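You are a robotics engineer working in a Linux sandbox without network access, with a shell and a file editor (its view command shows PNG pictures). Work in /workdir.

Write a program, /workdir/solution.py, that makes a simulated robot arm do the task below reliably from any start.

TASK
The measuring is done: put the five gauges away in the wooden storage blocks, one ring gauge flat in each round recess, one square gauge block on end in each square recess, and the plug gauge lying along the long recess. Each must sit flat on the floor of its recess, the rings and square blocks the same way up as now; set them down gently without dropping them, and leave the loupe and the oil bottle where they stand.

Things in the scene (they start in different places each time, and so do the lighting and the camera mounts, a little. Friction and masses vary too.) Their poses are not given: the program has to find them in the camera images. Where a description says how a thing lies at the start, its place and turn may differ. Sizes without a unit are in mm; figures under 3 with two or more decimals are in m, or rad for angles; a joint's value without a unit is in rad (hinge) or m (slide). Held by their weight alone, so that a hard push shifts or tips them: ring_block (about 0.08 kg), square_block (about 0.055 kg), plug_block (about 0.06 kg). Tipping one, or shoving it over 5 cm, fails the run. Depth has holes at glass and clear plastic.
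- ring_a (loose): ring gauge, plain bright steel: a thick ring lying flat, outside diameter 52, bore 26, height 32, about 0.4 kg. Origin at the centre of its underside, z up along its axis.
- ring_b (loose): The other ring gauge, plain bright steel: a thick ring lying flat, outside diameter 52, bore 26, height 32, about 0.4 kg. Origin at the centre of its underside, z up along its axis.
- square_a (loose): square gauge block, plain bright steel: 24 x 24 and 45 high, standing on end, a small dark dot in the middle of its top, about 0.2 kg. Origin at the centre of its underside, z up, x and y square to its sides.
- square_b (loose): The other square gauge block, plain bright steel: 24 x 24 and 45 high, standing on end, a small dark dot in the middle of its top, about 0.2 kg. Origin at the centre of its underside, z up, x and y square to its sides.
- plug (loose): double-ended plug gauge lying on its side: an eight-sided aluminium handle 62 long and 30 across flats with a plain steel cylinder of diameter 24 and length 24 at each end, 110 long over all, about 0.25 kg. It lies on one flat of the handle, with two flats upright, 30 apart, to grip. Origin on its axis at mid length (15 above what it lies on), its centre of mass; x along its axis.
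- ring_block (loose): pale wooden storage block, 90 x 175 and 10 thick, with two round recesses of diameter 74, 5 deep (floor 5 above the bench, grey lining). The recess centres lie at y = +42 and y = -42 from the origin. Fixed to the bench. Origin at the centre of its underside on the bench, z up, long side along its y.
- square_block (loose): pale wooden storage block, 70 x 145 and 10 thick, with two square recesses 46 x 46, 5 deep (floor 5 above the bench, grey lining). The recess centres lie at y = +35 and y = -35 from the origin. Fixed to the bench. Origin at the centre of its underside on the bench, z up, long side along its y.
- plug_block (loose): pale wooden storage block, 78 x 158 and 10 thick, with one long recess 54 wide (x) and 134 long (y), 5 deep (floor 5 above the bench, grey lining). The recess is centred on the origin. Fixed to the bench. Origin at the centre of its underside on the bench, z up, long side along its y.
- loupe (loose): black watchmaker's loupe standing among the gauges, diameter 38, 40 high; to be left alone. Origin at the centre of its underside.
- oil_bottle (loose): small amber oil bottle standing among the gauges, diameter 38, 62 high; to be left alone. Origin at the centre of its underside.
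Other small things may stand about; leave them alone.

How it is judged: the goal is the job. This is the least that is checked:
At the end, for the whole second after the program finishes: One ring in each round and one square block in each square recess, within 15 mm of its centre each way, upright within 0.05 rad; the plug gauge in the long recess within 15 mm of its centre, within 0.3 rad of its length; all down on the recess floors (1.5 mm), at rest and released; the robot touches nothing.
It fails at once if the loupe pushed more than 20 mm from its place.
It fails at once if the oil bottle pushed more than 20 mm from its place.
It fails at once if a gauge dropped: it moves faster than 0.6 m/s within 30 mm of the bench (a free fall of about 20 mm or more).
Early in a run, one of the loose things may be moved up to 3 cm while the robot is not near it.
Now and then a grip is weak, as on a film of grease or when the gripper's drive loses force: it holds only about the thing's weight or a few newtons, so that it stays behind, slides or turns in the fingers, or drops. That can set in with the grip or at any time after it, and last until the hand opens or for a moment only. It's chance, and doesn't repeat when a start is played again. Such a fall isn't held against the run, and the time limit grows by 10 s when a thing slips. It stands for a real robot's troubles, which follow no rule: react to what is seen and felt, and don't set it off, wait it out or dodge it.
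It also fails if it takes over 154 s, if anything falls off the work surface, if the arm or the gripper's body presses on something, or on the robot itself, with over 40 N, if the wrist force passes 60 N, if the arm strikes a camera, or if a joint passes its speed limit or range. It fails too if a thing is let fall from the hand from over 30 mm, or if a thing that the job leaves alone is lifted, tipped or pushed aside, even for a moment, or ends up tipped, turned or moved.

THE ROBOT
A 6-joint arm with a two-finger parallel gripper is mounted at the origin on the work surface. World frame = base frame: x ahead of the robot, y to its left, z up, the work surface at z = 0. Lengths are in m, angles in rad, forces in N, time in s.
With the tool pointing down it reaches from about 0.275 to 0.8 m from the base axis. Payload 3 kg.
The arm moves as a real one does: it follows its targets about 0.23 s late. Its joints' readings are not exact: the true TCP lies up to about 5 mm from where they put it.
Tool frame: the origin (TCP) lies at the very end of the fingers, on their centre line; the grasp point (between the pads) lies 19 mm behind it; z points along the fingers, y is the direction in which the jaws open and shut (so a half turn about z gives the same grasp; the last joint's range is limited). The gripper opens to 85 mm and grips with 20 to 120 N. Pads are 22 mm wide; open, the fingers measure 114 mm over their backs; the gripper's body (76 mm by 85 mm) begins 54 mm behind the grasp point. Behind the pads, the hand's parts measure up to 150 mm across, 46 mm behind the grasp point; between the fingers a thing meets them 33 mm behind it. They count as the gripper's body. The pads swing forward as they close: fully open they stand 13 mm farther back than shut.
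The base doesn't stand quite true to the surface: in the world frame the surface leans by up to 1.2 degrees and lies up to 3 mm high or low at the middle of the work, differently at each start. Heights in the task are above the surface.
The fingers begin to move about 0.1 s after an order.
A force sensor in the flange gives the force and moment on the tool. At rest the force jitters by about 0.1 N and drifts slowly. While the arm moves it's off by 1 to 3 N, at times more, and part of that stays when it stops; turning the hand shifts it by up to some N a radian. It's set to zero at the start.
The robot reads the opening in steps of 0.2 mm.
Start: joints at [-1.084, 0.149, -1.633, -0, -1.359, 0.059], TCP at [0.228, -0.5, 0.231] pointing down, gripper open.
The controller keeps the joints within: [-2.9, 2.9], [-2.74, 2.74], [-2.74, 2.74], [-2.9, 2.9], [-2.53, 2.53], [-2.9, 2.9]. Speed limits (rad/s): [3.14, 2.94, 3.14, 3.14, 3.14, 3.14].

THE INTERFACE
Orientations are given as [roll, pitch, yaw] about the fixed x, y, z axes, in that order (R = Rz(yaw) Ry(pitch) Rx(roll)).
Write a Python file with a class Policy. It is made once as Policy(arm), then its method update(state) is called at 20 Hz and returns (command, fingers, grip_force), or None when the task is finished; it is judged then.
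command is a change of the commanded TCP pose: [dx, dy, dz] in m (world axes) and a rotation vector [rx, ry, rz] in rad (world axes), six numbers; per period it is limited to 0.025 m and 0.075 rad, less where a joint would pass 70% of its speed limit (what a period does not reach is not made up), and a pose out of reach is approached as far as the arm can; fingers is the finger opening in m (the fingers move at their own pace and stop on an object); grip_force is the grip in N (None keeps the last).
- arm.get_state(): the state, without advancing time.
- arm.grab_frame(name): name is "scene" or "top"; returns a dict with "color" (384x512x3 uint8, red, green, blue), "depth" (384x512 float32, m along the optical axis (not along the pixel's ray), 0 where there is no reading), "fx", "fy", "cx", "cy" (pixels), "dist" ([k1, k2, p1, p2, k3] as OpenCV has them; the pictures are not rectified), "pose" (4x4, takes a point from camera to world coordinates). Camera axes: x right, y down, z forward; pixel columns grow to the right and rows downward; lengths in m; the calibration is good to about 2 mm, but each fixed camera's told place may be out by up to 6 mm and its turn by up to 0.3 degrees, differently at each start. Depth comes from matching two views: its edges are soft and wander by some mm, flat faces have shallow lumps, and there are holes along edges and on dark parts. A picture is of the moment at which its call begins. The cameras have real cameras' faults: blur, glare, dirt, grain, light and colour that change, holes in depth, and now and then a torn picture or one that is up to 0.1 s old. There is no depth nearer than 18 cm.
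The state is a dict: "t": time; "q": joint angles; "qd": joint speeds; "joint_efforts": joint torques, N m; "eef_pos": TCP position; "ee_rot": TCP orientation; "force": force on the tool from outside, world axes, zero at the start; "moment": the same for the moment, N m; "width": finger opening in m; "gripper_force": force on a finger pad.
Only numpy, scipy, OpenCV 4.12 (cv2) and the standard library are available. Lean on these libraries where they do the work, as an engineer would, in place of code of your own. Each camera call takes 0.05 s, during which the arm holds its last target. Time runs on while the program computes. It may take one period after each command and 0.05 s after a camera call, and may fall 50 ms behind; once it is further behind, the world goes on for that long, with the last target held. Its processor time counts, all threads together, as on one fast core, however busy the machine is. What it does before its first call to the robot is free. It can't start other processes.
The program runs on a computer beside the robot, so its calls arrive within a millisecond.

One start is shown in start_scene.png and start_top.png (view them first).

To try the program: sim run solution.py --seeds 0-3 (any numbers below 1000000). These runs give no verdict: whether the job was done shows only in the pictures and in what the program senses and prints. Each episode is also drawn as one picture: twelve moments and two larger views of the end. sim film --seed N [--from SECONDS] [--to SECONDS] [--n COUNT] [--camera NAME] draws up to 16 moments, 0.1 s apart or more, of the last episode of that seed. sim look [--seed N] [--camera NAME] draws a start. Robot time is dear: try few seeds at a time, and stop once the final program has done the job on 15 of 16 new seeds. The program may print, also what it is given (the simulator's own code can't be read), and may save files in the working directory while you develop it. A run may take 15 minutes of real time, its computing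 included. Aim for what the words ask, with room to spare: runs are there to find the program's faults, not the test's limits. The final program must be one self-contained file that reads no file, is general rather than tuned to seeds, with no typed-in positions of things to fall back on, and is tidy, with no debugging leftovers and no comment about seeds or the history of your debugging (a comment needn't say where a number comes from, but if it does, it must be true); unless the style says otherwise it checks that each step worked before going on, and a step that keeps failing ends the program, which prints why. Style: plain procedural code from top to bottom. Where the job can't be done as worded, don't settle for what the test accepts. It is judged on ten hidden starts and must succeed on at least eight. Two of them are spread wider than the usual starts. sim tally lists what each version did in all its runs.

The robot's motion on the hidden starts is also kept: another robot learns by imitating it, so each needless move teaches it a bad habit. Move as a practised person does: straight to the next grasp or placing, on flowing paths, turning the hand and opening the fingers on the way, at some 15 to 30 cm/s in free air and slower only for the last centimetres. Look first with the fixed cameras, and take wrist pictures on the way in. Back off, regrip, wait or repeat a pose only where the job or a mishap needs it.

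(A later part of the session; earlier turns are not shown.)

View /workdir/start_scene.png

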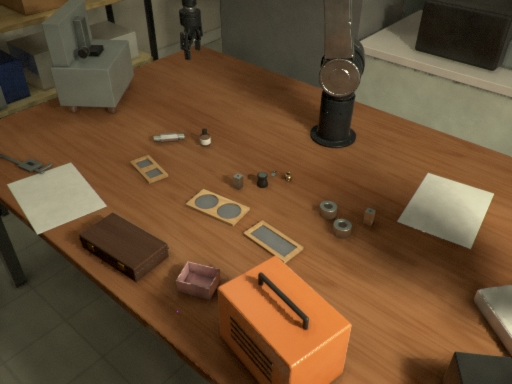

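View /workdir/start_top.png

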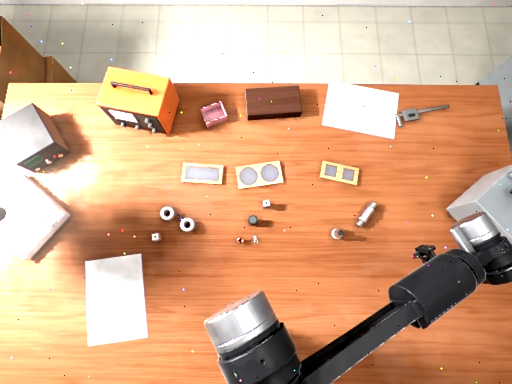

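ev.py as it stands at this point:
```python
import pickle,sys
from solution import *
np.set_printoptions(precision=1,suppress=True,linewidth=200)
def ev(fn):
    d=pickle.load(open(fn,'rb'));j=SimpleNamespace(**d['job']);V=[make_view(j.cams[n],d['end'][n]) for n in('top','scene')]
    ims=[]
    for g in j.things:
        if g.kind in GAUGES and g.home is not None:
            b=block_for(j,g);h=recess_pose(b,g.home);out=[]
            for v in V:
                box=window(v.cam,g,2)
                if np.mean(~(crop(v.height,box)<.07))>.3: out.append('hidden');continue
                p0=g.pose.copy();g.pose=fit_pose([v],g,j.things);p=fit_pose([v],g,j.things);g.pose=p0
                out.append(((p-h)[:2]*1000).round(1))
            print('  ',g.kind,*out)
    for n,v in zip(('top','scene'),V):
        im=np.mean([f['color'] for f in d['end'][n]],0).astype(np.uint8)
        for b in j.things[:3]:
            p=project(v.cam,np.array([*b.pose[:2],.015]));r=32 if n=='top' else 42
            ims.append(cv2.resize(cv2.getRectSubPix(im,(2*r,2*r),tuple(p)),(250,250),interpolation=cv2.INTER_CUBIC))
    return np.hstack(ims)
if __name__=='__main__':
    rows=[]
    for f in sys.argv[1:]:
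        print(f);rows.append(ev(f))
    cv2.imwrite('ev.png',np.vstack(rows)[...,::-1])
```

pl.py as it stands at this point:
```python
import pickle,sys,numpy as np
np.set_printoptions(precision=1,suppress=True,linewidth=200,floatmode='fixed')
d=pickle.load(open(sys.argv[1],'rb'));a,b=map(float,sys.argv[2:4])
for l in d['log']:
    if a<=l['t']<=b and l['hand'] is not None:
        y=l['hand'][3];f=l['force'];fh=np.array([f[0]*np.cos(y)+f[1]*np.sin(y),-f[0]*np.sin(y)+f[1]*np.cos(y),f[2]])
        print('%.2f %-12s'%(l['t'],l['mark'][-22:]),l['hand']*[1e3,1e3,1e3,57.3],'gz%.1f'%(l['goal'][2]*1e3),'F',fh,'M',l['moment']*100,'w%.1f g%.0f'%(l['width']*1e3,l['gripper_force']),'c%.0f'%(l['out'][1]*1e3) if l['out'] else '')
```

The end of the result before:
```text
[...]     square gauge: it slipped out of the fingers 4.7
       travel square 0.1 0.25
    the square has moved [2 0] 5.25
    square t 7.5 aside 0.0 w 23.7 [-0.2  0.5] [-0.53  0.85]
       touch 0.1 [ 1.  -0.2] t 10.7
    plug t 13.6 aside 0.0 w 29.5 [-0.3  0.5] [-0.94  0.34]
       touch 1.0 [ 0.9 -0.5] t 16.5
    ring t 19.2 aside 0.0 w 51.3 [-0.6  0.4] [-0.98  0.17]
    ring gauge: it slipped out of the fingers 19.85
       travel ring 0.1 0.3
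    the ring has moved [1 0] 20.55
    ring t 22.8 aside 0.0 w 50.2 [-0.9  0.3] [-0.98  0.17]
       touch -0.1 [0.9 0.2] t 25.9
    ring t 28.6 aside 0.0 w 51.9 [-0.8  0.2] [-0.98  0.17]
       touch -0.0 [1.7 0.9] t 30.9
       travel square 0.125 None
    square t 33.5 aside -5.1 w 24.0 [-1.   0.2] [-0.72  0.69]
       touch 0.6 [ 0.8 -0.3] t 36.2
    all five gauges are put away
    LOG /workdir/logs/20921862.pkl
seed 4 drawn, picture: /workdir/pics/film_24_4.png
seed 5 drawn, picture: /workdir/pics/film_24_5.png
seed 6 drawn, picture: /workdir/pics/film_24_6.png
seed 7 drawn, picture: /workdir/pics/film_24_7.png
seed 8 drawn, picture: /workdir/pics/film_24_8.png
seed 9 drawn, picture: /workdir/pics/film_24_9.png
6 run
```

```bash
cd /workdir; python3 ev.py logs/{20855373,20836503,20840615,20838122,20892904,20921862}.pkl; cat > g.py <<'E'
import pickle,sys,numpy as np
for f in sys.argv[1:]:
    d=pickle.load(open(f,'rb'));print(f)
    for t,r in d['job']['DBG']:
        low=[(k,su,[int(x) for x in s],round(a,2)) for k,su,s,a in r if a<.88 or s.any()]
        if low:print('  %.1f'%t,low)
    T=np.array([l['t'] for l in d['log']]);print('  gaps',np.round(np.diff(T)[np.diff(T)>.06],2))
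E
python3 g.py logs/{20855373,20836503,20840615,20838122,20892904,20921862}.pkl;  python3 pl.py logs/20921862.pkl 3.9 7.6 | cut -c1-150
```

View /workdir/ev.png

```text
logs/20855373.pkl
   ring hidden [-2.7  1.5]
   ring hidden [0.1 1.2]
   plug [4.  1.1] [2. 1.]
   square [-1.9  1.3] [-2.5 -2.4]
   square [-5.3 -1.4] [-4.9 -5.6]
logs/20836503.pkl
   plug [0.1 1. ] [1.  1.9]
   ring [ 0.5 -4.1] [ 1.6 -4.3]
   ring [ 0.2 -0. ] [0.8 0.2]
   square hidden [0.3 2.7]
   square hidden [-1.9 -0.7]
logs/20840615.pkl
   ring [-1.5  0.8] [0.3 0.4]
   plug [-3.5  1. ] [-0.1  0.1]
   ring [-2.2 -2.1] [-0.9 -2.1]
   square [2.  0.4] [-0.1  0.8]
   square [ 2.6 -2.5] [ 0.9 -2.1]
logs/20838122.pkl
   ring [-2.2 -3.9] [ 1.  -4.6]
   ring [-1.3  1.7] [1.  1.8]
   plug [-4.  3.] [-0.3  7.9]
   square hidden [-2.   0.2]
   square hidden [-2.4 -1.6]
logs/20892904.pkl
   plug hidden [2.9 3. ]
   ring [-0.3  1.7] [1.6 1. ]
   ring [ 0.2 -1.9] [ 2.2 -2. ]
   square [ 1.1 -0.2] [ 1.6 -6.8]
   square [ 1.7 -2.6] [ 2.3 -5.2]
logs/20921862.pkl
   plug [0. 0.] [0.5 0.9]
   ring [4.2 0.2] [5.2 2.2]
   ring [ 0.6 -8.1] [ 2.4 -6.3]
   square hidden [ 1.9 -2.9]
   square [-1.3 -0.7] [-6.2  1. ]
logs/20855373.pkl
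  5.5 [('ring_block', False, [5, 1], 0.98)]
  5.5 [('ring_block', False, [5, 1], 0.97)]
  13.8 [('ring', False, [15, 2], 0.31)]
  19.5 [('square', True, [1, 0], 0.95)]
  19.5 [('square', True, [1, 0], 0.96)]
  27.4 [('square_block', False, [0, 0], 0.87)]
  29.9 [('square_block', False, [0, 0], 0.74)]
  32.5 [('plug_block', False, [0, -1], 0.96)]
  32.5 [('plug_block', False, [0, -1], 0.94)]
  36.5 [('plug_block', False, [0, 0], 0.82), ('ring', False, [-15, 15], 0.37)]
  38.4 [('plug_block', False, [0, 0], 0.83)]
  gaps [0.93 0.1  0.15 0.1  0.1  0.1  0.1  0.1  0.15 0.1  0.1  0.1  0.1  0.1
 0.15 0.1  0.1 ]
logs/20836503.pkl
  1.7 [('ring', True, [0, 0], 0.88), ('square', False, [0, 0], 0.82), ('loupe', False, [0, 0], 0.86)]
  5.5 [('ring', False, [-7, 10], 0.23), ('square', False, [-7, 1], 0.77), ('loupe', False, [0, 0], 0.86)]
  5.5 [('square', False, [-7, 1], 0.75)]
  7.2 [('square', False, [0, 0], 0.86), ('loupe', False, [0, 0], 0.86)]
  9.2 [('square', False, [0, 0], 0.82), ('loupe', False, [0, 0], 0.87)]
  12.9 [('plug', False, [-15, 3], 0.11), ('square', False, [0, 0], 0.76), ('loupe', False, [0, 0], 0.84)]
  14.7 [('square', False, [0, 0], 0.79), ('loupe', False, [0, 0], 0.86)]
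  15.4 [('square', False, [0, 0], 0.74)]
  17.7 [('square', False, [0, 0], 0.79), ('loupe', False, [0, 0], 0.82)]
  19.3 [('square', False, [0, 0], 0.8), ('loupe', False, [0, 0], 0.87)]
  20.4 [('square', False, [0, 0], 0.81), ('loupe', False, [0, 0], 0.86)]
  24.2 [('square', False, [-15, -11], 0.41)]
  25.9 [('square', False, [0, 0], 0.8)]
  26.5 [('square', True, [0, 0], 0.78)]
  gaps [0.93 0.1  0.15 0.1  0.1  0.1  0.1  0.1  0.1  0.1  0.1  0.1  0.1  0.1
 0.1  0.1 ]
logs/20840615.pkl
  5.7 [('ring_block', False, [1, -5], 0.9), ('ring', False, [10, -13], 0.26)]
  5.7 [('ring_block', False, [1, -5], 0.9)]
  12.8 [('square', False, [-2, -4], 0.42)]
  18.2 [('square', False, [4, 13], 0.43)]
  19.8 [('square_block', False, [0, 0], 0.83)]
  20.7 [('square_block', False, [0, 0], 0.78)]
  24.0 [('square_block', False, [0, 0], 0.82)]
  29.1 [('square_block', False, [0, 0], 0.84), ('plug_block', False, [0, 0], 0.86)]
  30.8 [('square_block', False, [0, 0], 0.84)]
  gaps [0.94 0.1  0.15 0.1  0.1  0.1  0.1  0.1  0.1  0.1  0.1  0.1  0.1  0.1
 0.1  0.1 ]
logs/20838122.pkl
  5.9 [('plug_block', False, [-4, 4], 0.97), ('ring', False, [15, -9], 0.34)]
  5.9 [('plug_block', False, [-4, 4], 0.98)]
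  12.2 [('square', False, [-11, -1], 0.44)]
  19.1 [('ring_block', False, [0, 0], 0.87)]
  20.3 [('ring_block', False, [0, 0], 0.88)]
  23.9 [('ring_block', False, [0, 0], 0.86), ('plug', False, [-5, -11], 0.54)]
  25.6 [('ring_block', False, [0, 0], 0.86)]
  26.7 [('ring_block', False, [0, 0], 0.87)]
  29.9 [('ring_block', False, [0, 0], 0.86)]
  31.6 [('square_block', False, [0, 0], 0.85), ('ring_block', False, [0, 0], 0.85), ('plug_block', False, [0, 0], 0.88)]
  gaps [0.92 0.1  0.15 0.1  0.1  0.1  0.1  0.1  0.1  0.1  0.1  0.1  0.1  0.1
 0.1  0.1 ]
logs/20892904.pkl
  5.4 [('ring_block', False, [-3, 3], 0.98), ('square', False, [9, -13], 0.33)]
  5.4 [('ring_block', False, [-3, 3], 0.98)]
  11.2 [('ring', False, [4, 15], 0.25)]
  22.7 [('square', False, [6, 4], 0.26)]
  27.5 [('square_block', False, [0, 0], 0.88)]
  30.8 [('square_block', False, [0, 0], 0.83), ('plug', False, [0, -15], 0.25)]
  32.6 [('square_block', False, [0, 0], 0.86), ('ring_block', False, [0, 0], 0.78)]
  gaps [0.88 0.1  0.15 0.1  0.1  0.1  0.1  0.1  0.1  0.1  0.1  0.1  0.1  0.1
 0.1  0.1 ]
logs/20921862.pkl
  2.3 [('ring', False, [9, 1], 0.98)]
  2.3 [('ring', False, [9, 1], 0.98)]
  5.2 [('square', True, [2, 0], 0.9)]
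  5.2 [('square', True, [2, 0], 0.9)]
  14.8 [('plug', False, [-2, -10], 0.21)]
  20.6 [('ring', True, [1, 0], 0.97)]
  20.6 [('ring', True, [1, 0], 0.97)]
  31.8 [('ring_block', False, [0, 0], 0.85)]
  34.6 [('ring_block', False, [0, 0], 0.87)]
  36.3 [('ring_block', False, [0, 0], 0.86)]
  gaps [0.9  0.15 0.15 0.1  0.1  0.1  0.1  0.1  0.1  0.15 0.1  0.1  0.1  0.1
 0.1  0.1  0.1  0.1 ]
3.90 t_away/move_gauge/grip [ 410.7 -182.4   13.8   23.2] gz13.0 F [-1.0  4.4 -1.4] M [ 8.3 10.9 -3.5] w24.4 g0 c0
3.95 t_away/move_gauge/grip [ 410.8 -182.5   13.9   23.2] gz13.0 F [-0.2  2.8  4.0] M [-12.3 -12.8  -3.6] w23.7 g21 c0
4.00 ove_gauge/carry/travel [ 410.8 -182.5   13.9   23.2] gz13.0 F [0.1 2.8 3.4] M [-15.8 -10.3  -3.9] w23.7 g21 c0
4.05 ove_gauge/carry/travel [ 410.8 -182.5   13.9   23.2] gz13.2 F [-0.0  3.2  3.4] M [-14.6 -10.4  -4.4] w23.7 g21 c0
4.10 ove_gauge/carry/travel [ 410.8 -182.5   13.8   23.2] gz14.3 F [-0.0  2.6  1.1] M [-13.6 -13.1  -3.5] w23.7 g21 c0
4.15 ove_gauge/carry/travel [ 410.8 -182.5   13.8   23.2] gz16.9 F [0.1 3.1 1.0] M [-14.8 -10.2  -4.3] w23.7 g21 c0
4.20 ove_gauge/carry/travel [ 410.8 -182.5   13.8   23.2] gz21.4 F [-0.1  2.7  0.1] M [-13.8  -9.6  -4.4] w23.7 g21 c0
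4.25 ove_gauge/carry/travel [ 410.8 -182.5   13.8   23.2] gz27.8 F [-0.3  2.7  0.6] M [-14.2 -10.0  -4.0] w23.7 g21 c0
4.30 ove_gauge/carry/travel [ 410.6 -182.4   13.9   23.2] gz35.7 F [ 0.1  2.8 -1.6] M [ -7.5 -13.9  -4.1] w23.7 g21 c0
4.35 ove_gauge/carry/travel [ 409.3 -182.0   14.9   23.2] gz44.5 F [ 0.4  3.3 -2.7] M [-3.4 -7.2 -4.5] w23.7 g20 c0
4.40 ove_gauge/carry/travel [ 407.3 -181.3   18.0   23.2] gz53.4 F [-1.1  4.4 -3.2] M [-2.5 -5.5 -3.9] w23.7 g20 c0
4.45 ove_gauge/carry/travel [ 405.5 -180.8   22.9   23.2] gz61.6 F [-0.5  3.3 -3.1] M [-3.6 -4.4 -2.6] w23.5 g20 c0
4.50 ove_gauge/carry/travel [ 405.0 -180.5   29.6   23.2] gz68.3 F [-1.3  4.3 -2.7] M [ 0.3 -0.8 -4.3] w23.5 g20 c0
4.55 ove_gauge/carry/travel [ 406.0 -180.5   37.6   23.3] gz73.2 F [-0.6  3.5 -1.4] M [-2.6 -0.2 -3.2] w23.3 g20 c0
4.60 ove_gauge/carry/travel [ 408.0 -180.1   45.7   23.3] gz76.2 F [-0.7  3.5 -2.0] M [-1.8  1.4 -5.1] w22.7 g19 c0
4.65 ove_gauge/carry/travel [ 410.8 -179.0   53.2   23.2] gz77.6 F [-1.0  3.6 -0.5] M [-4.0  1.5 -5.1] w15.5 g0 c0
4.70 put_away     [ 415.1 -177.0   60.0   23.0] gz60.0 F [-1.5  2.9 -0.6] M [-5.2  0.2 -2.4] w7.4 g0 c40
4.75 gauge/reach_for/travel [ 421.2 -173.9   66.0   22.7] gz60.0 F [-1.4  3.2 -1.5] M [-4.4  3.2 -4.4] w0.6 g0 c40
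4.80 gauge/reach_for/travel [ 428.7 -170.3   71.8   22.5] gz60.2 F [0.3 3.3 0.1] M [ -0.5 -11.2  -4.4] w0.0 g0 c40
4.85 gauge/reach_for/travel [ 433.9 -167.8   74.8   22.5] gz61.2 F [1.7 3.5 0.6] M [  4.6 -18.2  -4.8] w5.9 g0 c40
4.90 gauge/reach_for/travel [ 434.1 -167.4   74.6   22.6] gz63.9 F [-0.2  2.2  0.0] M [-9.5 -7.3 -3.9] w13.4 g0 c40
4.95 gauge/reach_for/travel [ 431.8 -167.5   72.9   22.8] gz68.4 F [0.2 3.5 0.6] M [ 2.5 -8.3 -3.7] w20.8 g0 c40
5.00 gauge/reach_for/travel [ 427.4 -168.6   69.5   23.0] gz74.7 F [ 0.0  3.4 -1.0] M [-0.5 -4.7 -4.4] w28.2 g0 c40
5.05 gauge/reach_for/travel [ 422.8 -170.3   66.9   23.1] gz81.8 F [-0.6  3.8 -2.3] M [-1.4 -1.9 -5.0] w35.8 g0 c40
5.10 gauge/reach_for/travel [ 419.7 -172.3   66.9   23.1] gz87.8 F [-0.3  4.0 -1.3] M [-0.3  3.0 -5.4] w39.9 g0 c56
5.15 gauge/reach_for/travel [ 418.5 -174.7   69.8   23.1] gz91.3 F [-1.1  3.4 -1.2] M [-2.5 -4.8 -3.3] w40.1 g0 c56
5.20 gauge/reach_for/travel [ 416.9 -176.7   74.3   23.1] gz91.7 F [-1.0  3.7 -0.3] M [-2.0 -4.7 -4.0] w40.1 g0 c56
5.25 y/move_gauge/reach_for [ 414.6 -178.0   78.9   23.1] gz99.5 F [-0.7  3.4 -0.2] M [-2.8 -2.5 -3.7] w45.8 g0 c56
5.40 y/move_gauge/reach_for [ 411.4 -180.9   86.8   23.1] gz100.0 F [ 0.2  3.0 -0.9] M [-3.4 -4.0 -4.1] w56.0 g0 c56
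5.45 y/move_gauge/reach_for [ 410.7 -181.3   87.7   23.1] gz100.0 F [ 0.1  3.4 -0.8] M [-3.7 -4.1 -4.4] w56.0 g0 c56
5.50 y/move_gauge/reach_for [ 409.4 -181.3   88.9   23.2] gz100.0 F [-1.2  3.5 -1.2] M [-3.0 -2.8 -4.4] w56.0 g0 c56
5.55 y/move_gauge/reach_for [ 408.4 -181.2   91.0   23.3] gz100.0 F [-0.2  3.4 -0.5] M [-1.5 -1.7 -3.5] w56.0 g0 c56
5.60 y/move_gauge/reach_for [ 408.5 -181.3   93.5   23.5] gz100.0 F [-0.6  4.2 -0.2] M [-2.2 -1.7 -4.4] w56.0 g0 c56
5.65 y/move_gauge/reach_for [ 409.1 -181.6   95.8   24.0] gz100.0 F [-0.7  3.2 -0.4] M [-2.2 -5.1 -4.9] w56.0 g0 c56
5.70 y/move_gauge/reach_for [ 409.4 -181.7   97.5   24.6] gz100.0 F [-0.2  3.4 -1.2] M [-3.6 -6.0 -4.0] w56.0 g0 c56
5.75 y/move_gauge/reach_for [ 409.4 -181.7   98.7   25.5] gz100.0 F [-0.4  3.4 -0.4] M [-2.6 -2.5 -4.8] w56.0 g0 c56
5.80 y/move_gauge/reach_for [ 409.4 -181.7   99.7   26.5] gz100.0 F [-0.5  3.6 -0.9] M [-2.1 -4.3 -4.8] w56.0 g0 c56
5.85 y/move_gauge/reach_for [ 409.5 -181.7  100.7   27.6] gz99.6 F [-0.8  4.6 -1.3] M [-2.1 -4.3 -3.7] w56.0 g0 c56
5.90 y/move_gauge/reach_for [ 409.7 -181.8  101.5   28.5] gz98.4 F [-0.2  3.9 -1.5] M [-2.1 -3.7 -4.6] w56.0 g0 c56
5.95 y/move_gauge/reach_for [ 409.9 -181.8  102.2   29.3] gz96.3 F [-0.6  4.0 -0.2] M [-5.0 -3.6 -5.4] w56.0 g0 c56
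6.00 y/move_gauge/reach_for [ 410.2 -181.4  102.5   30.1] gz93.0 F [-0.8  4.1 -0.2] M [-1.6 -2.8 -5.0] w56.0 g0 c56
6.05 y/move_gauge/reach_for [ 410.2 -180.6  102.3   30.6] gz88.5 F [ 0.2  3.9 -0.7] M [-2.5 -4.3 -4.4] w56.0 g0 c56
6.10 y/move_gauge/reach_for [ 409.4 -179.5  101.3   31.0] gz82.6 F [-0.0  3.9 -0.1] M [-1.4 -1.8 -5.3] w56.0 g0 c56
6.15 y/move_gauge/reach_for [ 408.9 -178.5   99.7   31.4] gz75.6 F [-0.8  4.0 -0.2] M [-0.5 -0.7 -5.0] w56.0 g0 c56
6.20 y/move_gauge/reach_for [ 409.4 -178.0   97.2   31.6] gz67.7 F [ 0.1  4.0 -0.5] M [-2.5 -3.2 -5.5] w56.0 g0 c56
6.25 y/move_gauge/reach_for [ 410.0 -177.6   93.0   31.8] gz59.0 F [0.0 3.7 0.1] M [-2.2 -3.6 -4.7] w56.0 g0 c56
6.30 y/move_gauge/reach_for [ 410.1 -177.2   87.1   31.9] gz50.2 F [-0.7  3.6  0.2] M [-1.1 -3.6 -4.0] w56.0 g0 c56
6.35 y/move_gauge/reach_for [ 409.9 -176.8   80.0   32.0] gz41.8 F [-0.4  3.9  0.1] M [-0.8 -1.9 -4.4] w56.0 g0 c56
6.40 y/move_gauge/reach_for [ 409.6 -176.5   72.0   32.0] gz34.2 F [-0.6  4.0 -0.3] M [-0.9 -1.2 -4.7] w56.0 g0 c56
6.45 y/move_gauge/reach_for [ 409.3 -176.2   63.9   32.1] gz27.7 F [-0.1  4.0 -0.7] M [-1.3 -3.6 -4.3] w56.0 g0 c56
6.50 y/move_gauge/reach_for [ 409.1 -176.1   56.0   32.1] gz22.4 F [1.4 4.1 0.2] M [-1.6 -1.8 -6.1] w56.0 g0 c56
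6.55 y/move_gauge/reach_for [ 409.1 -175.9   48.4   32.1] gz18.4 F [ 0.4  4.4 -0.6] M [-1.0 -3.5 -6.0] w56.0 g0 c56
6.60 y/move_gauge/reach_for [ 409.0 -175.8   41.3   32.1] gz15.6 F [-0.1  4.0 -0.6] M [-0.9 -2.4 -4.3] w56.0 g0 c56
6.65 y/move_gauge/reach_for [ 408.9 -175.7   34.9   32.1] gz14.0 F [-0.0  4.7 -0.5] M [-0.6 -2.6 -5.0] w56.0 g0 c56
6.70 y/move_gauge/reach_for [ 408.8 -175.6   29.3   32.1] gz13.2 F [-0.0  3.5 -1.1] M [-0.5 -5.0 -5.7] w56.0 g0 c56
6.75 y/move_gauge/reach_for [ 408.7 -175.5   24.7   32.1] gz13.0 F [ 0.0  3.8 -1.5] M [-1.8 -3.0 -5.4] w56.0 g0 c56
6.80 y/move_gauge/reach_for [ 408.5 -175.4   21.2   32.1] gz13.0 F [-0.4  3.7 -0.7] M [-0.4 -1.7 -3.9] w56.0 g0 c56
6.85 y/move_gauge/reach_for [ 408.5 -175.3   18.6   32.1] gz13.0 F [-0.5  3.8 -0.5] M [-1.2 -2.1 -5.2] w56.0 g0 c56
6.90 t_away/move_gauge/grip [ 408.5 -175.3   16.9   32.1] gz13.0 F [-0.1  3.7 -0.4] M [-1.0 -3.3 -5.4] w56.0 g0 c52
6.95 t_away/move_gauge/grip [ 408.6 -175.3   15.9   32.1] gz13.0 F [-0.5  3.5 -0.4] M [ 0.0 -2.9 -3.4] w56.0 g0 c48
7.00 t_away/move_gauge/grip [ 408.7 -175.3   15.2   32.1] gz13.0 F [-1.1  4.1 -0.2] M [-2.0 -3.6 -3.5] w56.0 g0 c44
7.05 t_away/move_gauge/grip [ 408.8 -175.4   14.8   32.1] gz13.0 F [-0.5  3.9 -0.1] M [-0.9 -3.1 -4.9] w52.4 g0 c40
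7.10 t_away/move_gauge/grip [ 408.8 -175.4   14.5   32.1] gz13.0 F [-0.5  3.5 -0.3] M [-1.4 -3.7 -5.3] w48.3 g0 c36
7.15 t_away/move_gauge/grip [ 408.8 -175.4   14.3   32.1] gz13.0 F [-0.7  3.5 -0.7] M [ 0.0 -3.6 -4.2] w44.3 g0 c32
7.20 t_away/move_gauge/grip [ 408.8 -175.4   14.1   32.1] gz13.0 F [-0.4  3.3 -0.5] M [-2.6 -3.0 -4.9] w40.3 g0 c28
7.25 t_away/move_gauge/grip [ 408.8 -175.3   14.0   32.1] gz13.0 F [-0.6  3.6 -1.0] M [-2.0 -3.4 -5.1] w36.3 g0 c24
7.30 t_away/move_gauge/grip [ 408.8 -175.3   13.9   32.1] gz13.0 F [-0.5  4.3 -0.5] M [ 0.8 -1.4 -5.2] w32.2 g0 c20
7.35 t_away/move_gauge/grip [ 408.8 -175.3   13.8   32.1] gz13.0 F [-0.6  4.6 -0.9] M [-0.4 -1.6 -4.8] w28.2 g0 c0
7.40 t_away/move_gauge/grip [ 408.8 -175.3   13.7   32.1] gz13.0 F [-0.2  4.7 -0.9] M [13.0 -1.7 -6.7] w24.4 g0 c0
7.45 t_away/move_gauge/grip [ 408.9 -175.4   13.8   32.1] gz13.0 F [0.3 3.5 4.4] M [-13.8 -21.3  -4.7] w23.7 g21 c0
7.50 ove_gauge/carry/travel [ 408.9 -175.4   13.8   32.1] gz13.0 F [0.3 3.1 3.7] M [-16.1 -18.5  -4.8] w23.7 g21 c0
7.55 ove_gauge/carry/travel [ 408.9 -175.4   13.8   32.1] gz13.2 F [0.3 3.4 3.9] M [-14.6 -18.0  -3.9] w23.7 g21 c0
7.60 ove_gauge/carry/travel [ 408.9 -175.4   13.8   32.1] gz14.3 F [0.3 3.1 4.1] M [-13.9 -18.1  -4.3] w23.7 g21 c0
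```

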